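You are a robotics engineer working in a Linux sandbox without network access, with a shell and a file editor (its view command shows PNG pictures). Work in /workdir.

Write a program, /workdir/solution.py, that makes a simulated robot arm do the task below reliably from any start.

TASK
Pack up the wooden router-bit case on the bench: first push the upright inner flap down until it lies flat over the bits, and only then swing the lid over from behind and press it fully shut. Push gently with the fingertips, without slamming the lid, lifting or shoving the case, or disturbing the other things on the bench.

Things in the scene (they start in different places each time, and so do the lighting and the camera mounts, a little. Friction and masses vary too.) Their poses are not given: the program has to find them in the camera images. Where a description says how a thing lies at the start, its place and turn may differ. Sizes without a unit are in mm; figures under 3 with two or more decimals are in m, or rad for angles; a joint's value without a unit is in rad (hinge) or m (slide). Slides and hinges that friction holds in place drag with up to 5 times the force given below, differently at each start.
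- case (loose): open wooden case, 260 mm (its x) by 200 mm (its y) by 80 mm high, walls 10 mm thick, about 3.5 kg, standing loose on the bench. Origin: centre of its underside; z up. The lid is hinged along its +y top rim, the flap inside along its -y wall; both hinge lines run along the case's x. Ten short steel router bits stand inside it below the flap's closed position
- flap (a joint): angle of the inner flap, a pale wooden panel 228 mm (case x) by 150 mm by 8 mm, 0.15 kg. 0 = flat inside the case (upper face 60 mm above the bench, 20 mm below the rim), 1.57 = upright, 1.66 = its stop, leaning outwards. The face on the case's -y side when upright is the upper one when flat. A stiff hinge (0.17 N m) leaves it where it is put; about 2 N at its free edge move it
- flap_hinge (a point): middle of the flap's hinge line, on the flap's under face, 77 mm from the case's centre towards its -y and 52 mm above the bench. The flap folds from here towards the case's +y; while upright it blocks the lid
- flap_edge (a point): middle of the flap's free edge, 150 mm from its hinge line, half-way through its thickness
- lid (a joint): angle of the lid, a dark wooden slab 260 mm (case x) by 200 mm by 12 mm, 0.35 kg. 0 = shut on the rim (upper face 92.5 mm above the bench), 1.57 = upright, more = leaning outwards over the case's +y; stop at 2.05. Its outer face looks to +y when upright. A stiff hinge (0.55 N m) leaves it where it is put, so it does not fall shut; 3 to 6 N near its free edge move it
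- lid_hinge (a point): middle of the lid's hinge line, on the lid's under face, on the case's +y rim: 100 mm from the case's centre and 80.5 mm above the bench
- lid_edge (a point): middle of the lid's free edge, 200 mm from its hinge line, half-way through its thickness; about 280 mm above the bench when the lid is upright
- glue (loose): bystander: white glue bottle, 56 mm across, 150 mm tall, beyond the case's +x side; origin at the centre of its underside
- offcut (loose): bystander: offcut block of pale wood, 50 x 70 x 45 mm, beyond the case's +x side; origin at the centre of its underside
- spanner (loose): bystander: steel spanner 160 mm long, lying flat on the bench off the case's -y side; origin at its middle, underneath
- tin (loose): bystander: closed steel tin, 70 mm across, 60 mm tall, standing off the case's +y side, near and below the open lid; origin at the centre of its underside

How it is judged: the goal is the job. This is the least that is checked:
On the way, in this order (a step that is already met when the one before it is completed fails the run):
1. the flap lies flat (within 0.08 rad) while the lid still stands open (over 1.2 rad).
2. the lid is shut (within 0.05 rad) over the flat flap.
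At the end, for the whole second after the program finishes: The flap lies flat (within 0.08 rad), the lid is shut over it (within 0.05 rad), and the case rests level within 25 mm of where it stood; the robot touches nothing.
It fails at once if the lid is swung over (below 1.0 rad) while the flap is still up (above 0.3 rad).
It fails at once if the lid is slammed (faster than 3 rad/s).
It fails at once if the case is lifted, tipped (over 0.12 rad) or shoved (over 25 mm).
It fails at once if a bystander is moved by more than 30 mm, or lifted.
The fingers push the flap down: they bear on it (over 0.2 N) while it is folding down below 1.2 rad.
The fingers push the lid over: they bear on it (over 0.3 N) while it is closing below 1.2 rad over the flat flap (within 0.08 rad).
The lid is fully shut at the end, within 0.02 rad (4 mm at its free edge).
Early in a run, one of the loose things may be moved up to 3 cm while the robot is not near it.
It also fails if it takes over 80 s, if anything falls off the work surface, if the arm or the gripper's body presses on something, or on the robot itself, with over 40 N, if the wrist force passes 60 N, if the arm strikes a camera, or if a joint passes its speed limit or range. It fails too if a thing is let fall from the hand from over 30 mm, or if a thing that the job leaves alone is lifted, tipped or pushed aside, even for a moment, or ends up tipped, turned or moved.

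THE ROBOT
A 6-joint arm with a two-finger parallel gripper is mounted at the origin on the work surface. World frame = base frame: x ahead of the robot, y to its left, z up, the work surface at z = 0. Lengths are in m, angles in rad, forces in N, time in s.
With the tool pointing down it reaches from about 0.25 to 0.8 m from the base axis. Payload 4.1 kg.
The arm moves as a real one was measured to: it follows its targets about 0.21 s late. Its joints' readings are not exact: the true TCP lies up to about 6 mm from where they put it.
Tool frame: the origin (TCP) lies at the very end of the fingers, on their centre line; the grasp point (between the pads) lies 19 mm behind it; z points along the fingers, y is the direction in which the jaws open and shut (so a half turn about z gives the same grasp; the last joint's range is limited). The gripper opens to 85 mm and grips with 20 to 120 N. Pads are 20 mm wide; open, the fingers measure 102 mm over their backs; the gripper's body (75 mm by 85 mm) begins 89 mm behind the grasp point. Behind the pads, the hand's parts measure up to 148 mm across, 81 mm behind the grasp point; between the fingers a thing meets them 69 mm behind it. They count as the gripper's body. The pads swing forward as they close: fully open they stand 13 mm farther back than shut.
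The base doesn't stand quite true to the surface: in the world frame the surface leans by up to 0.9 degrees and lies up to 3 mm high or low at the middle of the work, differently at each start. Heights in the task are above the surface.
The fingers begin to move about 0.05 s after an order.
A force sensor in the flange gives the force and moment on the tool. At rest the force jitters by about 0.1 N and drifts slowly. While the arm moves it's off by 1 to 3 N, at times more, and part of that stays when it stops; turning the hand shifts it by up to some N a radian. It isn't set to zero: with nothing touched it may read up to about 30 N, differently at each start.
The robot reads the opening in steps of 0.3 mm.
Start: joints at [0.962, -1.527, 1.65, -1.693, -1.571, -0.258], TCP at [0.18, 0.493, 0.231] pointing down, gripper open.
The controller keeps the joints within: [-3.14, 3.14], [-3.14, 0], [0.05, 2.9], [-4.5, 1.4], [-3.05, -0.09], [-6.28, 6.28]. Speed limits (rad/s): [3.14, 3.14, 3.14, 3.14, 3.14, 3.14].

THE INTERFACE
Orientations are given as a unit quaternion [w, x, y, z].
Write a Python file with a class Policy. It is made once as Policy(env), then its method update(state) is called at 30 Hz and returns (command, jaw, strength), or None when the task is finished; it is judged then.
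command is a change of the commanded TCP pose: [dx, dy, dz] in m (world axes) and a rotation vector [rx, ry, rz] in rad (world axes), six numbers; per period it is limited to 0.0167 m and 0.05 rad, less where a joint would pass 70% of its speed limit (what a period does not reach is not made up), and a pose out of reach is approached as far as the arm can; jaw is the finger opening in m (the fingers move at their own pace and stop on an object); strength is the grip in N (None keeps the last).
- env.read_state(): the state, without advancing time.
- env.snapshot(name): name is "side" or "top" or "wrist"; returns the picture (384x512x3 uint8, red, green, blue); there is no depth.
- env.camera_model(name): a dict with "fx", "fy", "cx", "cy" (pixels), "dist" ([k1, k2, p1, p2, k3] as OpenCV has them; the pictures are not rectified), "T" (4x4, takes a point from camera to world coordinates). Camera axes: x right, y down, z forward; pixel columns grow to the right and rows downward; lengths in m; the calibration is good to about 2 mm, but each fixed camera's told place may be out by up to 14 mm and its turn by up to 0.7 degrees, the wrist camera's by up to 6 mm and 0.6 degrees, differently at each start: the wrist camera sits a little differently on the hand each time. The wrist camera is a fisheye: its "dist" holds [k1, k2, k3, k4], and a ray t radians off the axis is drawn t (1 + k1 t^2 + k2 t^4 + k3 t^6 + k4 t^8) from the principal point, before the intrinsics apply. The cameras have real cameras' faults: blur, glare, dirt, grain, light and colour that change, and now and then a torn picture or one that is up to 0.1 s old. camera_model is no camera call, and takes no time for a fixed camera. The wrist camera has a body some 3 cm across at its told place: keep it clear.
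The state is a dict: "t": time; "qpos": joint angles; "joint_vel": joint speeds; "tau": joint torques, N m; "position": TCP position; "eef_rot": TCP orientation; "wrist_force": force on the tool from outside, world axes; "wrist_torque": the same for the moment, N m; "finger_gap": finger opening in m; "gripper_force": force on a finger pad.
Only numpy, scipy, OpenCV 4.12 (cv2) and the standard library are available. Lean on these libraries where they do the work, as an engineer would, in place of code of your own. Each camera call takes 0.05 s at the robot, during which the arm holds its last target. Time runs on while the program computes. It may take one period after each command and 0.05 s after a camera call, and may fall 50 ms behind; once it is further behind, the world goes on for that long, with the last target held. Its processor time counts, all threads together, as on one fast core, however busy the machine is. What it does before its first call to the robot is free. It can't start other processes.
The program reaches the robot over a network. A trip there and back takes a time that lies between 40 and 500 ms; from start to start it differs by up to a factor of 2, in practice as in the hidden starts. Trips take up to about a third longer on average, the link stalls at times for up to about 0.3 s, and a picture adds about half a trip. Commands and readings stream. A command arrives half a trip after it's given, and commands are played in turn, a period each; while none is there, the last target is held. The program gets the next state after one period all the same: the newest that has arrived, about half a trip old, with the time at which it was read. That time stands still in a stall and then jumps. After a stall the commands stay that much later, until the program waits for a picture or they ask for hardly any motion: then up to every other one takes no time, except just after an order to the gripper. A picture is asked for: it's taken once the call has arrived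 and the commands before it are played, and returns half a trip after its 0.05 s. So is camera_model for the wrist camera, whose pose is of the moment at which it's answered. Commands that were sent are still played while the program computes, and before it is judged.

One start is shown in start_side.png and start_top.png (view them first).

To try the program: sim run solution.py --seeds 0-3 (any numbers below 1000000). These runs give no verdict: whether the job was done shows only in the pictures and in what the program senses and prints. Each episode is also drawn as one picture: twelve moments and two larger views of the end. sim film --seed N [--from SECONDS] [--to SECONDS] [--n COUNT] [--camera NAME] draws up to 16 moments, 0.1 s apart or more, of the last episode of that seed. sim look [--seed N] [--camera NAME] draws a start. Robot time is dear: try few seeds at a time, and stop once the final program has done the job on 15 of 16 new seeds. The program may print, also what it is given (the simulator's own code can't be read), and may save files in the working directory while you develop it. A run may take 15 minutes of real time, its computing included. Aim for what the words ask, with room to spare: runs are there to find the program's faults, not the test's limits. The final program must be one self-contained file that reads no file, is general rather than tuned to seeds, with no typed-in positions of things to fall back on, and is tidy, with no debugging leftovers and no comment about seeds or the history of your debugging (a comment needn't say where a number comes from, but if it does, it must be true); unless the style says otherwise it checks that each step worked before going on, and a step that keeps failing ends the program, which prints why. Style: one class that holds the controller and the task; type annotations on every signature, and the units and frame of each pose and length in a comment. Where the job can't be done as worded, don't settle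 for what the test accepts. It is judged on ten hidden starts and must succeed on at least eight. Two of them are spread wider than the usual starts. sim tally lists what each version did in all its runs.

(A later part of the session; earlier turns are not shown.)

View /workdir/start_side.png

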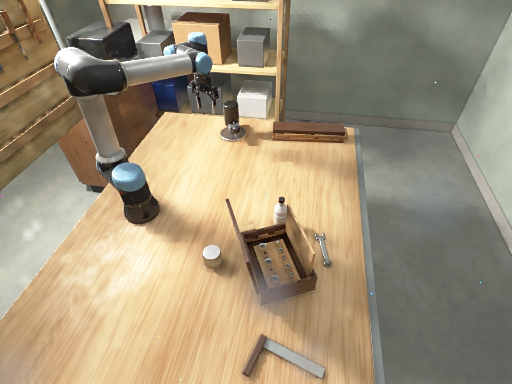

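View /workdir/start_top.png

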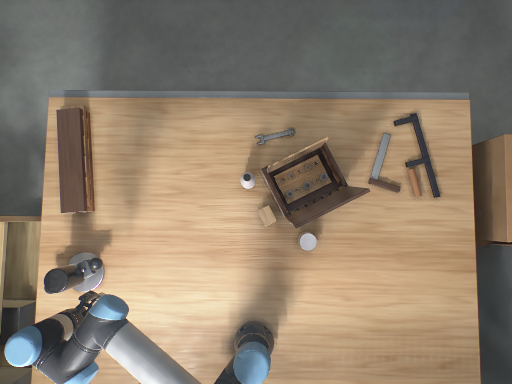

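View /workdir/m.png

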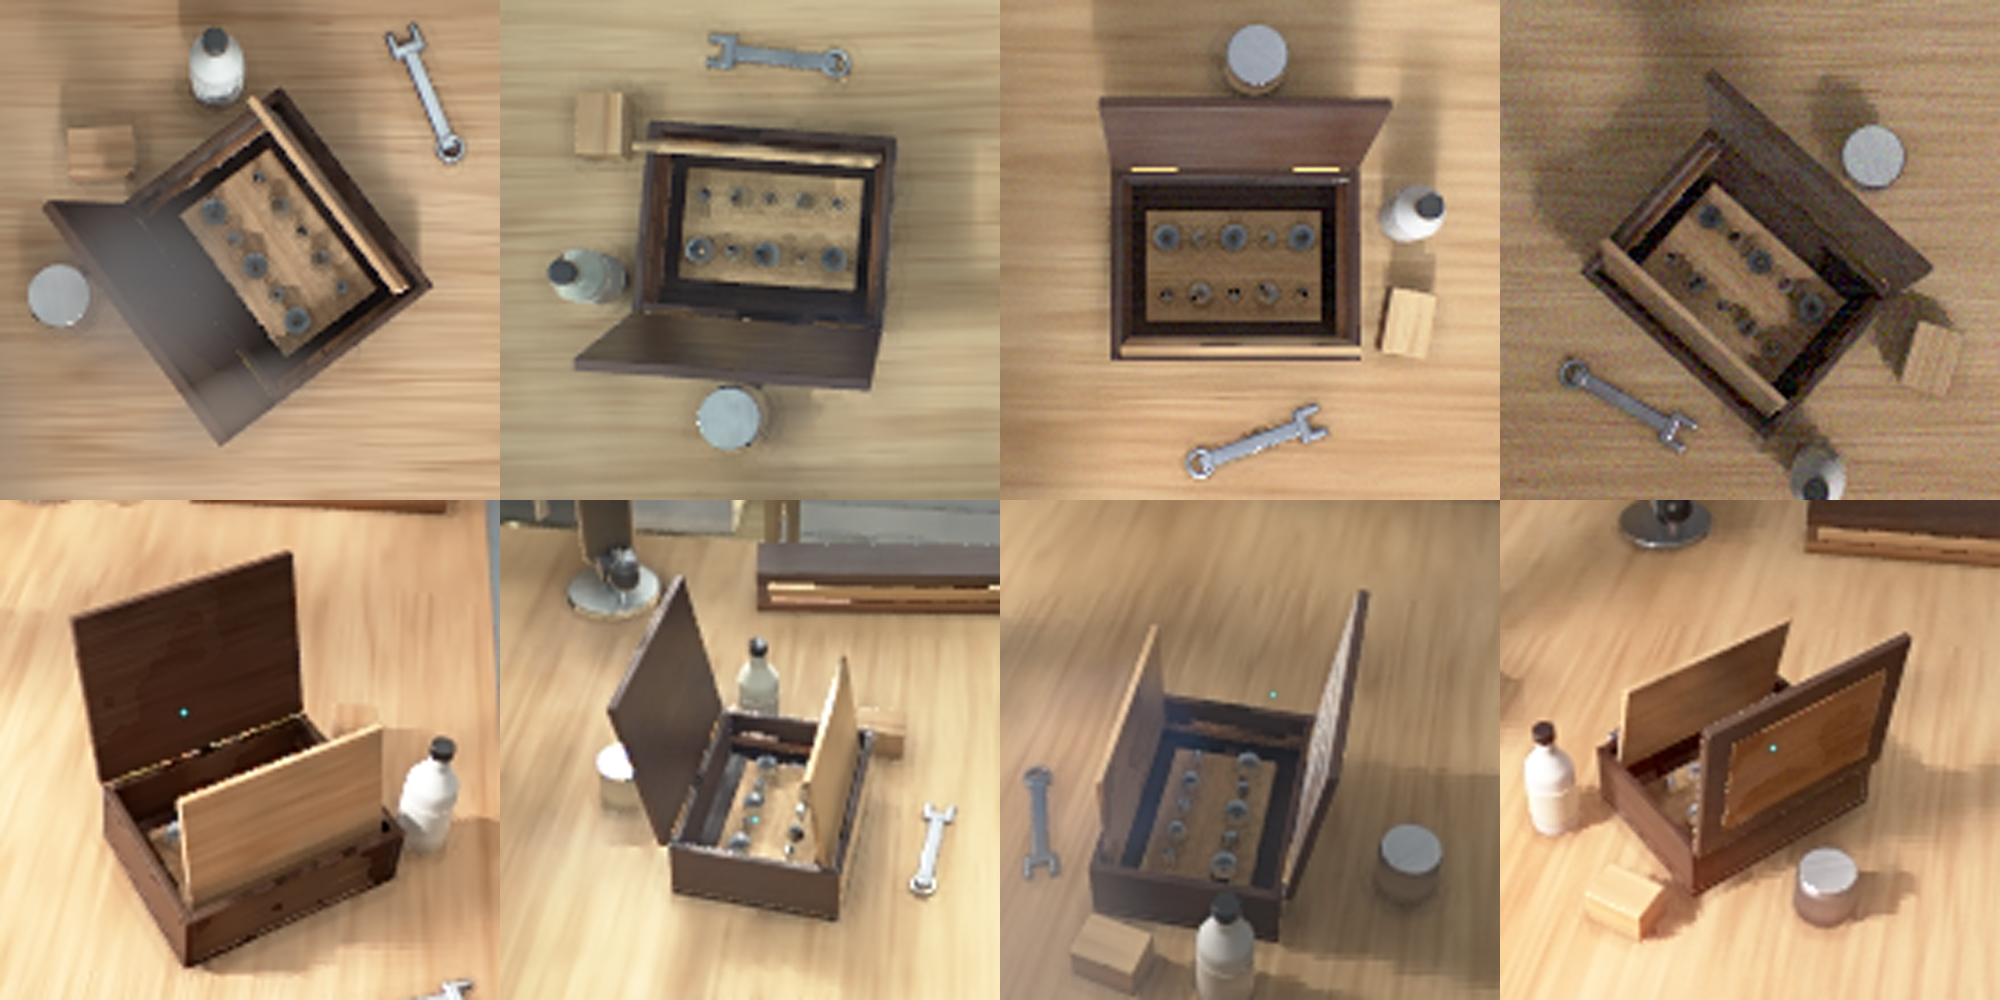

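```bash
cd /workdir; cat > kin.py <<'E'
import numpy as np
from scipy.spatial.transform import Rotation as R
DH=[(0.1625,0,np.pi/2),(0,-0.425,0),(0,-0.3922,0),(0.1333,0,np.pi/2),(0.0997,0,-np.pi/2),(0.0996,0,0)]
def fk(q):
    T=np.diag([-1.,-1,1,1]);out=[]
    for a,(d,l,al) in zip(q,DH):
        c,s,ca,sa=np.cos(a),np.sin(a),np.cos(al),np.sin(al)
        T=T@np.array([[c,-s*ca,s*sa,l*c],[s,c*ca,-c*sa,l*s],[0,sa,ca,d],[0,0,0,1]]);out.append(T)
    return out
if __name__=='__main__':
    import pickle
    np.set_printoptions(precision=4,suppress=True)
    d=pickle.load(open('data/s0.pkl','rb'));s=d['state']
    F=fk(s['qpos']);print(F[-1],s['position']);Rt=R.from_quat(s['eef_rot'],scalar_first=True).as_matrix();print(Rt)
    print(F[-1][:3,:3].T@Rt, Rt.T@(d['mwrist']['T'][:3,3]-s['position']))
    for i in range(12):
        d=pickle.load(open(f'data/s{i}.pkl','rb'))
        print(i,[np.abs(d[n][0].astype(float)-d[n][1]).mean().round(1) for n in ('top','side')],d['mtop']['dist'],d['mtop']['T'][:3,3],d['mside']['T'][:3,3])
E
python3 kin.py; python3 -c "import scipy,numpy;print(scipy.__version__,numpy.__version__)"
```

```text
[[ 0.9391 -0.3436 -0.0001  0.1809]
 [-0.3436 -0.9391 -0.0001  0.4925]
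 [-0.      0.0001 -1.      0.4396]
 [ 0.      0.      0.      1.    ]] [0.1804 0.493  0.2312]
[[ 0.3436  0.9391 -0.0001]
 [ 0.9391 -0.3436 -0.0001]
 [-0.0001 -0.     -1.    ]]
[[ 0.  1.  0.]
 [-1.  0. -0.]
 [-0. -0.  1.]] [ 0.0807  0.0192 -0.1893]
0 [np.float64(0.1), np.float64(0.2)] [0. 0. 0. 0. 0.] [ 0.4815 -0.0245  1.3187] [ 0.6924 -0.8304  0.9548]
1 [np.float64(0.6), np.float64(1.0)] [0. 0. 0. 0. 0.] [0.4703 0.0012 1.3317] [ 0.704  -0.8081  0.973 ]
2 [np.float64(8.6), np.float64(0.3)] [0. 0. 0. 0. 0.] [ 0.4687 -0.0008  1.3444] [ 0.6878 -0.8104  0.989 ]
3 [np.float64(2.3), np.float64(1.4)] [0. 0. 0. 0. 0.] [ 0.4643 -0.0089  1.3408] [ 0.6572 -0.795   0.9595]
4 [np.float64(5.6), np.float64(8.7)] [0. 0. 0. 0. 0.] [ 0.4682 -0.0107  1.3344] [ 0.7159 -0.8362  0.9929]
5 [np.float64(0.1), np.float64(2.4)] [0. 0. 0. 0. 0.] [ 0.4683 -0.0077  1.3199] [ 0.6708 -0.8256  0.9729]
6 [np.float64(7.6), np.float64(6.7)] [0. 0. 0. 0. 0.] [ 0.5057 -0.0182  1.3317] [ 0.6994 -0.8169  0.9773]
7 [np.float64(1.1), np.float64(3.2)] [0. 0. 0. 0. 0.] [ 0.4393 -0.0296  1.3174] [ 0.6648 -0.8341  0.9766]
8 [np.float64(7.6), np.float64(1.0)] [0. 0. 0. 0. 0.] [0.4967 0.0038 1.3334] [ 0.7097 -0.8239  1.0031]
9 [np.float64(13.7), np.float64(1.8)] [0. 0. 0. 0. 0.] [0.4869 0.0084 1.3393] [ 0.7136 -0.798   0.9809]
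10 [np.float64(2.2), np.float64(1.0)] [0. 0. 0. 0. 0.] [ 0.5091 -0.0247  1.3446] [ 0.7187 -0.8023  0.9986]
11 [np.float64(15.7), np.float64(20.7)] [0. 0. 0. 0. 0.] [ 0.4527 -0.0042  1.3414] [ 0.6958 -0.8203  1.0125]
1.16.1 2.3.5
```

```bash
cd /workdir; cat > solution.py <<'E'
"""Pack up the router-bit case: fold the flap down, then swing the lid shut.

A box model of the case is fitted to the two fixed cameras. The closed fingertips then push each
panel along an arc about its hinge and press it onto its stop under force control. Each push is
checked by touch and by a new fit before the next step begins.

Units: m, rad, N and s; image coordinates in pixels (column, row).
World frame: the robot's base, z up. Case frame: centre of the case's underside, z up, the lid on +y.
Panel frame (flap or lid): on the middle of its hinge line, parallel to the case frame when shut.
A "case" vector is [x, y (m, world), yaw (rad, about world z), lid angle, flap angle (rad)].
"""
from __future__ import annotations

from typing import Any, Generator, Optional

import cv2
import numpy as np
from scipy.ndimage import map_coordinates
from scipy.optimize import least_squares
from scipy.spatial.transform import Rotation

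Array = np.ndarray
View = dict[str, Any]  # one camera's picture and model, see Policy.capture
Action = tuple[Array, float, Optional[float]]
Steps = Generator[Action, None, Any]

# ---- The case ----
BODY, LID, FLAP = 0, 1, 2
NAME = {LID: "lid", FLAP: "flap"}
ANGLE = {LID: 3, FLAP: 4}  # index of the panel's angle in a case vector
HINGE = {LID: np.array([0.0, 0.100, 0.0805]), FLAP: np.array([0.0, -0.077, 0.052])}  # m, case frame
SIDE = {LID: 1.0, FLAP: -1.0}  # the panel is hinged on this side of the case's y
LENGTH = {LID: 0.200, FLAP: 0.150}  # m, hinge to free edge
THICKNESS = {LID: 0.012, FLAP: 0.008}  # m
OPEN_STOP = {LID: 2.05, FLAP: 1.66}  # rad
RIM = 0.080  # m, height of the walls
# Boxes: link, low and high corner (m, the link's frame), brightness (dark wood 0, bench 1), and
# whether the size is known well enough to fit the box's edges.
BOXES = [
    (BODY, (-0.130, -0.100, 0.0), (0.130, -0.090, RIM), 0.0, True),
    (BODY, (-0.130, 0.090, 0.0), (0.130, 0.100, RIM), 0.0, True),
    (BODY, (-0.130, -0.100, 0.0), (-0.120, 0.100, RIM), 0.0, True),
    (BODY, (0.120, -0.100, 0.0), (0.130, 0.100, RIM), 0.0, True),
    (BODY, (-0.125, -0.095, 0.0), (0.125, 0.095, 0.010), 0.0, False),  # floor
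    (BODY, (-0.097, -0.060, 0.010), (0.097, 0.060, 0.025), 0.5, False),  # bit holder
    (LID, (-0.130, -0.200, 0.0), (0.130, 0.0, 0.012), 0.0, True),
    (LID, (-0.105, -0.175, 0.012), (0.105, -0.025, 0.0125), 0.3, False),  # inlay
    (FLAP, (-0.114, 0.0, 0.0), (0.114, 0.150, 0.008), 0.8, True),
]
SHADE = np.array([box[3] for box in BOXES] + [1.0], np.float32)  # the last entry is the bench

# ---- The cameras ----
CAMERAS = ("top", "side")
CAMERA_SIGMA = np.array([0.009, 0.009, 0.006])  # m, camera axes: expected error of a told pose
EDGE_SIGMA = 1.5  # pixels
MIN_SUPPORT = 0.5  # share of the model's visible edges that a good fit finds in the pictures

# ---- The arm ----
# Denavit-Hartenberg rows of a UR5e: d (m), a (m), alpha (rad).
DH = [(0.1625, 0.0, np.pi / 2), (0.0, -0.425, 0.0), (0.0, -0.3922, 0.0),
      (0.1333, 0.0, np.pi / 2), (0.0997, 0.0, -np.pi / 2), (0.0996, 0.0, 0.0)]
UPPER_ARM_OFFSET = 0.138  # m, along the shoulder axis
TOOL_LENGTH = 0.208  # m, flange to TCP
ARM_RADIUS = 0.085  # m, covers every link in the pictures
WORK_RADII = (0.25, 0.85)  # m from the base axis, where the case is looked for


class Policy:
    """Perception, motion and the task's sequence."""

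    def __init__(self, env: Any) -> None:
        self.env = env
        self.state: dict[str, Any] = env.read_state()
        self.models = {name: env.camera_model(name) for name in CAMERAS}
        self.shift = np.zeros((len(CAMERAS), 3))  # m, camera axes: fitted error of each camera
        self.case = np.zeros(5)

    # ------------------------------------------------------------------ the case's model

    @staticmethod
    def links(case: Array) -> tuple[Array, Array]:
        """Rotations (3, 3, 3) and origins (3, 3; m) of body, lid and flap in the world frame."""
        turns = Rotation.from_euler("ZX", [[case[2], 0.0], [case[2], -case[3]], [case[2], case[4]]])
        turns = turns.as_matrix()
        origins = np.array([np.zeros(3), HINGE[LID], HINGE[FLAP]]) @ turns[BODY].T
        return turns, origins + [case[0], case[1], 0.0]

    def on_case(self, case: Array, link: Array, points: Array) -> Array:
        """Takes points (m), each in the frame of its link, to the world frame."""
        turns, origins = self.links(case)
        return np.einsum("nij,nj->ni", turns[link], points) + origins[link]

    @staticmethod
    def project(view: View, points: Array, shift: Array | float = 0.0) -> Array:
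        """Pixels of points (m, world) for a camera moved by shift (m, camera axes)."""
        local = (points - view["origin"]) @ view["turn"] - shift
        return local[..., :2] / local[..., 2:] * view["focal"] + view["centre"]

    @staticmethod
    def rays(view: View, pixels: Array) -> Array:
        """Directions (world) through pixels, scaled to 1 m of depth."""
        flat = (pixels - view["centre"]) / view["focal"]
        return np.column_stack([flat, np.ones(len(flat))]) @ view["turn"].T

    def cast(self, view: View, case: Array, pixels: Array) -> Array:
        """Index of the box seen at each pixel; len(BOXES) where it is the bench."""
        turns, origins = self.links(case)
        rays = self.rays(view, pixels)
        inverse = [(1.0 / ((rays @ turn).T + 1e-12)).astype(np.float32) for turn in turns]
        depth = np.full((len(BOXES) + 1, len(pixels)), 1e3, np.float32)  # m
        for index, (link, low, high, _, _) in enumerate(BOXES):
            eye = (view["origin"] - origins[link]) @ turns[link]
            first, second = np.float32(np.array([low, high]) - eye)[:, :, None] * inverse[link]
            enter = np.minimum(first, second).max(axis=0)
            depth[index] = np.where(enter < np.maximum(first, second).min(axis=0), enter, np.inf)
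        return depth.argmin(axis=0)

    @staticmethod
    def edge_samples() -> tuple[Array, Array, Array]:
        """Points along the boxes' edges: box index, place (m) and direction in the link's frame."""
        boxes, points, directions = [], [], []
        for index, (_, low, high, _, known) in enumerate(BOXES):
            corners = np.array([low, high])
            for axis in range(3) if known else ():
                one, other = (axis + 1) % 3, (axis + 2) % 3
                for along in np.arange(low[axis] + 0.008, high[axis] - 0.006, 0.010):
                    for i, j in np.ndindex(2, 2):
                        point = np.zeros(3)
                        point[[axis, one, other]] = along, corners[i, one], corners[j, other]
                        boxes.append(index)
                        points.append(point)
                        directions.append(np.eye(3)[axis])
        return np.array(boxes), np.array(points), np.array(directions)

    # ------------------------------------------------------------------ vision

    def arm_outline(self) -> Array:
        """Points (m, world) along the middle of the arm, from the base to the TCP."""
        frame, frames = np.diag([-1.0, -1.0, 1.0, 1.0]), []
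        for angle, (d, a, alpha) in zip(self.state["qpos"], DH):
            step = np.eye(4)
            step[:3, :3] = Rotation.from_euler("ZX", [angle, alpha]).as_matrix()
            step[:3, 3] = a * np.cos(angle), a * np.sin(angle), d
            frame = frame @ step
            frames.append(frame)
        joints = [frame[:3, 3] for frame in frames]
        offset = UPPER_ARM_OFFSET * frames[0][:3, 2]
        chain = [np.zeros(3), joints[0], joints[0] + offset, joints[1] + offset, *joints[1:],
                 joints[-1] + (TOOL_LENGTH - ARM_RADIUS / 2) * frame[:3, 2]]
        return np.vstack([np.linspace(a, b, 10) for a, b in zip(chain, chain[1:])])

    def capture(self) -> list[View]:
        """Looks through both fixed cameras while the arm stands still."""
        views = []
        for name, shift in zip(CAMERAS, self.shift):
            model = self.models[name]
            matrix = np.array([[model["fx"], 0, model["cx"]], [0, model["fy"], model["cy"]], [0, 0, 1]])
            # Red separates the two woods best; the median of three drops a torn picture.
            shots = [np.float32(self.env.snapshot(name)[..., 0]) for _ in range(3)]
            image = np.median([shot / (shot.mean() + 1.0) for shot in shots], axis=0)
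            image = cv2.undistort(np.float32(image), matrix, np.asarray(model["dist"], float))
            image = cv2.GaussianBlur(image, (0, 0), 0.7)
            bench = cv2.morphologyEx(cv2.blur(image, (7, 7)), cv2.MORPH_CLOSE, np.ones((91, 91)))
            pose = np.asarray(model["T"])  # camera to world
            view = {"image": np.minimum(image / (cv2.blur(bench, (21, 21)) + 1e-3), 1.1),
                    "turn": pose[:3, :3], "origin": pose[:3, 3] + pose[:3, :3] @ shift,
                    "focal": matrix.diagonal()[:2], "centre": matrix[:2, 2]}
            clear = np.ones(image.shape, np.uint8)
            for point in self.arm_outline():
                depth = max((point - view["origin"]) @ view["turn"][:, 2], ARM_RADIUS)
                column, row = np.rint(self.project(view, point)).astype(int).tolist()
                cv2.circle(clear, (column, row), int(ARM_RADIUS * model["fx"] / depth) + 3, 0, -1)
            views.append({**view, "clear": clear})
        return views

    def dark_spots(self, view: View, count: int) -> list[Array]:
        """Places (x, y in m, world) of the largest dark patches within the arm's reach."""
        dark = cv2.GaussianBlur(np.clip(0.8 - view["image"], 0.0, 0.3) * view["clear"], (0, 0), 18)
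        rows, columns = np.nonzero(dark == cv2.dilate(dark, np.ones((31, 31))))
        order = np.argsort(-dark[rows, columns])
        rays = self.rays(view, np.column_stack([columns, rows])[order])
        spots = (view["origin"] + rays * (RIM - view["origin"][2]) / rays[:, 2:])[:, :2]
        return [spot for spot in spots if WORK_RADII[0] < np.linalg.norm(spot) < WORK_RADII[1]][:count]

    def match(self, views: list[View], case: Array, span: float) -> tuple[float, Array]:
        """Slides a drawing of the case by up to span (m) in x and y: best correlation, and its case."""
        ticks = np.linspace(-span, span, 2 * round(span / 0.004) + 1)
        moves = np.stack(np.meshgrid(ticks, ticks, [0.0]), axis=-1).reshape(-1, 3)  # m, world
        middle = np.array([case[0], case[1], RIM])
        corners = self.on_case(case, np.repeat([box[0] for box in BOXES], 8), np.array(
            [[box[1 + k][axis] for axis, k in enumerate(pick)] for box in BOXES for pick in np.ndindex(2, 2, 2)]))
        total, weight = np.zeros(len(moves)), 1e-6
        for view in views:
            outline = self.project(view, corners)
            low = np.floor(outline.min(axis=0)).astype(int) - 7
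            size = np.ceil(outline.max(axis=0)).astype(int) + 7 - low
            pixels = np.stack(np.meshgrid(np.arange(size[0]), np.arange(size[1])), axis=-1) + low
            seen = self.cast(view, case, pixels.reshape(-1, 2)).reshape(size[::-1])
            mask = cv2.dilate(np.uint8(seen < len(BOXES)), np.ones((13, 13)))
            mask &= self.crop(view["clear"], low, size)
            drawing = cv2.GaussianBlur(SHADE[seen], (0, 0), 1.0)
            if mask.sum() < 300 or drawing[mask > 0].std() < 0.1:
                continue
            slides = self.project(view, middle + moves) - self.project(view, middle)  # pixels
            pad = int(np.abs(slides).max()) + 2
            patch = self.crop(view["image"], low - pad, size + 2 * pad)
            scores = np.nan_to_num(cv2.matchTemplate(patch, drawing, cv2.TM_CCOEFF_NORMED, mask=mask),
                                   posinf=0.0, neginf=0.0)
            total += mask.sum() * map_coordinates(scores, (slides + pad).T[::-1], order=1)
            weight += mask.sum()
        best = total.argmax()
        return total[best] / weight, case + np.r_[moves[best], 0.0, 0.0]

    @staticmethod
    def crop(image: Array, low: Array, size: Array) -> Array:
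        """The window of an image with this first pixel and size; the border is repeated."""
        rows = np.clip(low[1] + np.arange(size[1]), 0, image.shape[0] - 1)
        columns = np.clip(low[0] + np.arange(size[0]), 0, image.shape[1] - 1)
        return image[np.ix_(rows, columns)]

    def find_edges(self, view: View, case: Array, reach: float) -> dict[str, Array]:
        """Pairs the model's visible dark-to-pale edges with the picture's, up to reach pixels away."""
        boxes, points, directions = self.samples
        link = np.array([box[0] for box in BOXES])[boxes]
        pixels = self.project(view, self.on_case(case, link, points))
        tangents = self.project(view, self.on_case(case, link, points + 0.001 * directions)) - pixels
        normals = tangents[:, ::-1] * [1.0, -1.0] / (np.linalg.norm(tangents, axis=1)[:, None] + 1e-9)
        probes = pixels + np.array([-1.5, -0.1, 0.1, 1.5])[:, None, None] * normals
        seen = self.cast(view, case, probes.reshape(-1, 2)).reshape(4, -1)
        near, far = SHADE[seen[2]] - SHADE[seen[1]], SHADE[seen[3]] - SHADE[seen[0]]
        keep = ((seen[1] == boxes) | (seen[2] == boxes)) & (np.abs(near) > 0.4) & (far * np.sign(near) > 0.4)
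        keep &= map_coordinates(view["clear"], pixels.T[::-1], order=0) > 0
        pixels, normals = pixels[keep], normals[keep] * np.sign(near[keep])[:, None]
        offsets = np.arange(-reach - 0.75, reach + 0.76, 0.25)  # pixels, towards the pale side
        lines = pixels[:, None] + offsets[:, None] * normals[:, None]
        profile = map_coordinates(view["image"], lines.T[::-1], order=1, mode="nearest").T
        rise, offsets = profile[:, 6:] - profile[:, :-6], offsets[3:-3]
        best = (rise * (1.0 - 0.3 * (offsets / reach) ** 2)).argmax(axis=1)
        return {"link": link[keep], "point": points[keep], "normal": normals, "offset": offsets[best],
                "pixel": pixels + offsets[best, None] * normals, "rise": rise[np.arange(len(best)), best]}

    def refine(self, views: list[View], case: Array, calibrate: bool) -> tuple[Array, Array, list[View]]:
        """Fits the model's edges. Returns the case, the cameras' shifts (m, camera axes; zero unless
        calibrate) and the views with those shifts applied."""
        sigma = CAMERA_SIGMA if calibrate else 0.05 * CAMERA_SIGMA
        start, shift, moved = case, np.zeros((len(views), 3)), views
        for reach in (6.0, 4.0, 3.0, 2.0, 2.0):
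            edges = [self.find_edges(view, case, reach) for view in moved]

            def residuals(guess: Array) -> Array:
                shifts = guess[5:].reshape(-1, 3)
                terms = [(guess[:5] - start) / [0.05, 0.05, 0.2, 0.2, 0.2], (shifts / sigma).ravel()]
                for view, found, error in zip(views, edges, shifts):
                    pixels = self.project(view, self.on_case(guess[:5], found["link"], found["point"]), error)
                    miss = ((pixels - found["pixel"]) * found["normal"]).sum(axis=1)
                    bounded = miss / (1.0 + (3.0 * miss / reach) ** 2) ** 0.35
                    terms.append(bounded * np.sqrt(np.clip(found["rise"] / 0.15, 0.0, 1.0)) / EDGE_SIGMA)
                return np.concatenate(terms)

            fit = least_squares(residuals, np.r_[case, shift.ravel()], x_scale="jac", max_nfev=4).x
            case, shift = fit[:5], fit[5:].reshape(-1, 3)
            moved = [{**view, "origin": view["origin"] + view["turn"] @ error} for view, error in zip(views, shift)]
        return case, shift, moved

    def support(self, views: list[View], case: Array) -> float:
        """The share of the model's visible edges that the pictures show in the right place."""
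        edges = [self.find_edges(view, case, 3.0) for view in views]
        hits = np.concatenate([(np.abs(found["offset"]) < 1.3) & (found["rise"] > 0.04) for found in edges])
        return float(hits.sum() / max(len(hits), 50))

    def best_fit(self, views: list[View], guesses: list[Array], calibrate: bool) -> bool:
        """Refines each guess and adopts the best one, if the pictures bear it out."""
        fits = []
        for guess in guesses:
            case, shift, moved = self.refine(views, guess, calibrate)
            support = self.support(moved, case)
            fits.append((self.match(moved, case, 0.0)[0] + support, support, case, shift))
        self.fits = fits #DBG
        if not fits:
            return False
        _, support, case, shift = max(fits, key=lambda fit: fit[0])
        if support < MIN_SUPPORT:
            return False
        self.case = case
        if calibrate:
            self.shift += shift
        return True

    def locate(self) -> bool:
        """Finds the open case anywhere within reach and reconciles the two cameras on it."""
        views = self.capture()
        self.views = views #DBG
        matches = [self.match(views, np.r_[spot, yaw, 1.85, 1.57], 0.10)
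                   for spot in self.dark_spots(views[0], 2) for yaw in np.radians(np.arange(0, 360, 12))]
        matches.sort(key=lambda match: -match[0])
        self.matches = matches #DBG
        guesses = [max((self.match(views, np.r_[case[:3], lid, case[4]], 0.024) for lid in (1.65, 1.85, 2.05)),
                       key=lambda match: match[0])[1] for _, case in matches[:4]]
        return self.best_fit(views, guesses, calibrate=True)
E
sed -i 's/        self.case = np.zeros(5)/        self.case = np.zeros(5)\n        self.samples = self.edge_samples()/' solution.py
cat > off.py <<'E'
import pickle,time,sys,numpy as np,cv2,solution as S
np.set_printoptions(precision=3,suppress=True,linewidth=200)
cv2.setNumThreads(1)
class Env:
    def __init__(s,d): s.d=d;s.i=0
    def read_state(s): return s.d['state']
    def camera_model(s,n): return s.d['m'+n]
    def snapshot(s,n): s.i+=1; return s.d[n][s.i%len(s.d[n])]
def draw(p,d,views,case,sz=330):
    out=[]
    for n,v in zip(S.CAMERAS,views):
        c=p.project(v,np.r_[case[:2],0.12]).astype(int)-70
        im=cv2.resize(p.crop(d[n][0][...,::-1],c,(140,140)),(sz,sz),interpolation=cv2.INTER_CUBIC)
        m=cv2.resize(p.crop(v['clear'],c,(140,140)),(sz,sz))
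        im[m==0,0]=200
        e=p.find_edges(v,case,3.)
        for px,o,nn in zip(e['pixel'],e['offset'],e['normal']):
            q=(px-o*nn-c+.5)*sz/140-.5
            cv2.circle(im,tuple(np.rint(q).astype(int).tolist()),1,(0,255,0) if abs(o)<1.3 else (0,0,255),-1)
        out.append(im)
    return np.vstack(out)
if __name__=='__main__':
  ims=[]
  for i in range(12):
    d=pickle.load(open(f'data/s{i}.pkl','rb'));p=S.Policy(Env(d));t=time.process_time()
    ok=p.locate();t=time.process_time()-t
    print(i,ok,'%.2fs'%t,p.case,'r %.3f'%np.hypot(*p.case[:2]),p.shift.ravel()*1000,[(round(float(f[0]),2),round(f[1],2),round(float(f[2][2]),2)) for f in p.fits])
    print('    ',[(round(float(m[0]),2),int(np.degrees(m[1][2]))) for m in p.matches[:7]])
    ims.append(draw(p,d,p.capture(),p.case))
  cv2.imwrite('m.png',np.vstack([np.hstack(ims[:6]),np.hstack(ims[6:])]))
E
OMP_NUM_THREADS=1 OPENBLAS_NUM_THREADS=1 python3 off.py
```

View /workdir/m.png

```text
0 True 4.33s [ 0.658 -0.047  0.637  1.844  1.355] r 0.660 [-2.916  7.859  2.591  6.864 -2.59  -3.753] [(1.7, 0.89, 0.64), (1.7, 0.89, 0.64), (0.98, 0.34, 0.81), (1.36, 0.61, 0.64)]
     [(0.6, 36), (0.55, 48), (0.47, 59), (0.47, 24), (0.45, 119), (0.45, 204), (0.43, 216)]
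1 True 3.33s [0.571 0.172 1.485 1.746 1.44 ] r 0.596 [  4.472  -6.432  -1.052  -6.049 -22.3    -6.497] [(1.6, 0.82, 1.49), (1.75, 0.91, 1.48), (1.75, 0.93, 1.49), (0.82, 0.28, 1.1)]
     [(0.6, 84), (0.57, 72), (0.52, 96), (0.52, 59), (0.49, 48), (0.45, 108), (0.43, 168)]
2 False 3.49s [0. 0. 0. 0. 0.] r 0.000 [0. 0. 0. 0. 0. 0.] [(0.97, 0.39, 0.18), (0.85, 0.3, 0.4), (1.01, 0.42, 0.13), (0.81, 0.25, 6.07)]
     [(0.55, 12), (0.54, 24), (0.53, 0), (0.51, 348), (0.49, 336), (0.48, 36), (0.46, 192)]
3 True 3.54s [ 0.577 -0.016  3.567  1.712  1.677] r 0.577 [-4.003 -1.706  0.915 -2.134 -1.792 -3.357] [(1.53, 0.82, 3.57), (0.77, 0.22, 0.87), (0.79, 0.23, 0.67), (0.83, 0.31, 0.38)]
     [(0.54, 204), (0.53, 48), (0.52, 36), (0.52, 24), (0.52, 192), (0.5, 216), (0.48, 180)]
4 True 3.28s [ 0.502 -0.06   0.252  1.852  1.626] r 0.506 [ 1.075 -0.444 -5.166  0.579 -2.491 -0.414] [(1.75, 0.93, 0.25), (1.75, 0.93, 0.25), (1.01, 0.38, 3.5), (1.0, 0.36, 3.4)]
     [(0.67, 12), (0.64, 24), (0.57, 204), (0.55, 192), (0.54, 216), (0.53, 36), (0.53, 0)]
5 True 3.41s [0.565 0.159 2.198 1.953 1.382] r 0.587 [-1.156  2.687 -7.799  3.353  3.34   0.324] [(1.84, 0.96, 2.2), (1.84, 0.96, 2.2), (1.77, 0.9, 2.21), (1.75, 0.89, 2.2)]
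     [(0.78, 132), (0.75, 119), (0.6, 144), (0.55, 108), (0.51, 156), (0.48, 216), (0.47, 168)]
6 True 4.06s [0.498 0.089 4.001 1.697 1.341] r 0.506 [-9.215 -5.799 -1.64  -7.813  4.49  -2.678] [(1.63, 0.9, 4.0), (1.59, 0.86, 4.0), (0.85, 0.33, 3.59), (1.42, 0.75, 4.01)]
     [(0.56, 228), (0.54, 216), (0.54, 204), (0.5, 239), (0.48, 192), (0.46, 144), (0.45, 312)]
7 True 3.35s [0.532 0.152 0.582 1.84  1.346] r 0.553 [-6.979  4.04  -2.331  3.299  4.235 -2.736] [(1.77, 0.92, 0.58), (1.78, 0.93, 0.58), (1.5, 0.73, 0.59), (1.04, 0.4, 0.81)]
     [(0.71, 36), (0.62, 24), (0.61, 48), (0.51, 59), (0.48, 12), (0.46, 72), (0.44, 0)]
8 True 5.50s [0.529 0.162 5.018 1.756 1.568] r 0.553 [ 1.082  2.325  1.133  1.819 -7.401 -2.835] [(1.55, 0.82, 5.02), (1.54, 0.81, 5.02), (0.88, 0.33, 1.89), (0.85, 0.34, 1.92)]
     [(0.67, 288), (0.59, 300), (0.57, 108), (0.55, 119), (0.55, 276), (0.5, 312), (0.5, 132)]
9 True 3.43s [ 0.653 -0.049  3.106  1.979  1.572] r 0.655 [-2.322 11.35  -6.783 11.655 -2.347 -4.452] [(0.94, 0.4, 0.02), (0.86, 0.29, 0.12), (0.79, 0.25, 0.33), (1.79, 0.97, 3.11)]
     [(0.55, 0), (0.55, 12), (0.53, 24), (0.52, 180), (0.52, 348), (0.52, 336), (0.5, 324)]
10 True 3.28s [ 0.52  -0.055  4.737  1.752  1.574] r 0.523 [-6.987  1.535 -2.571  0.05  10.669  0.235] [(1.58, 0.86, 4.74), (1.58, 0.86, 4.74), (0.91, 0.36, 1.65), (0.99, 0.48, 3.21)]
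     [(0.59, 264), (0.56, 276), (0.53, 96), (0.5, 180), (0.5, 252), (0.49, 84), (0.49, 192)]
11 True 4.27s [ 0.64  -0.132  2.55   1.817  1.369] r 0.653 [-0.618 -8.507 -7.555 -7.12   2.119  1.728] [(1.56, 0.82, 2.55), (0.96, 0.31, 2.4), (1.68, 0.92, 2.55), (0.77, 0.25, 2.14)]
     [(0.59, 144), (0.53, 132), (0.53, 156), (0.44, 119), (0.44, 336), (0.44, 324), (0.43, 168)]
```

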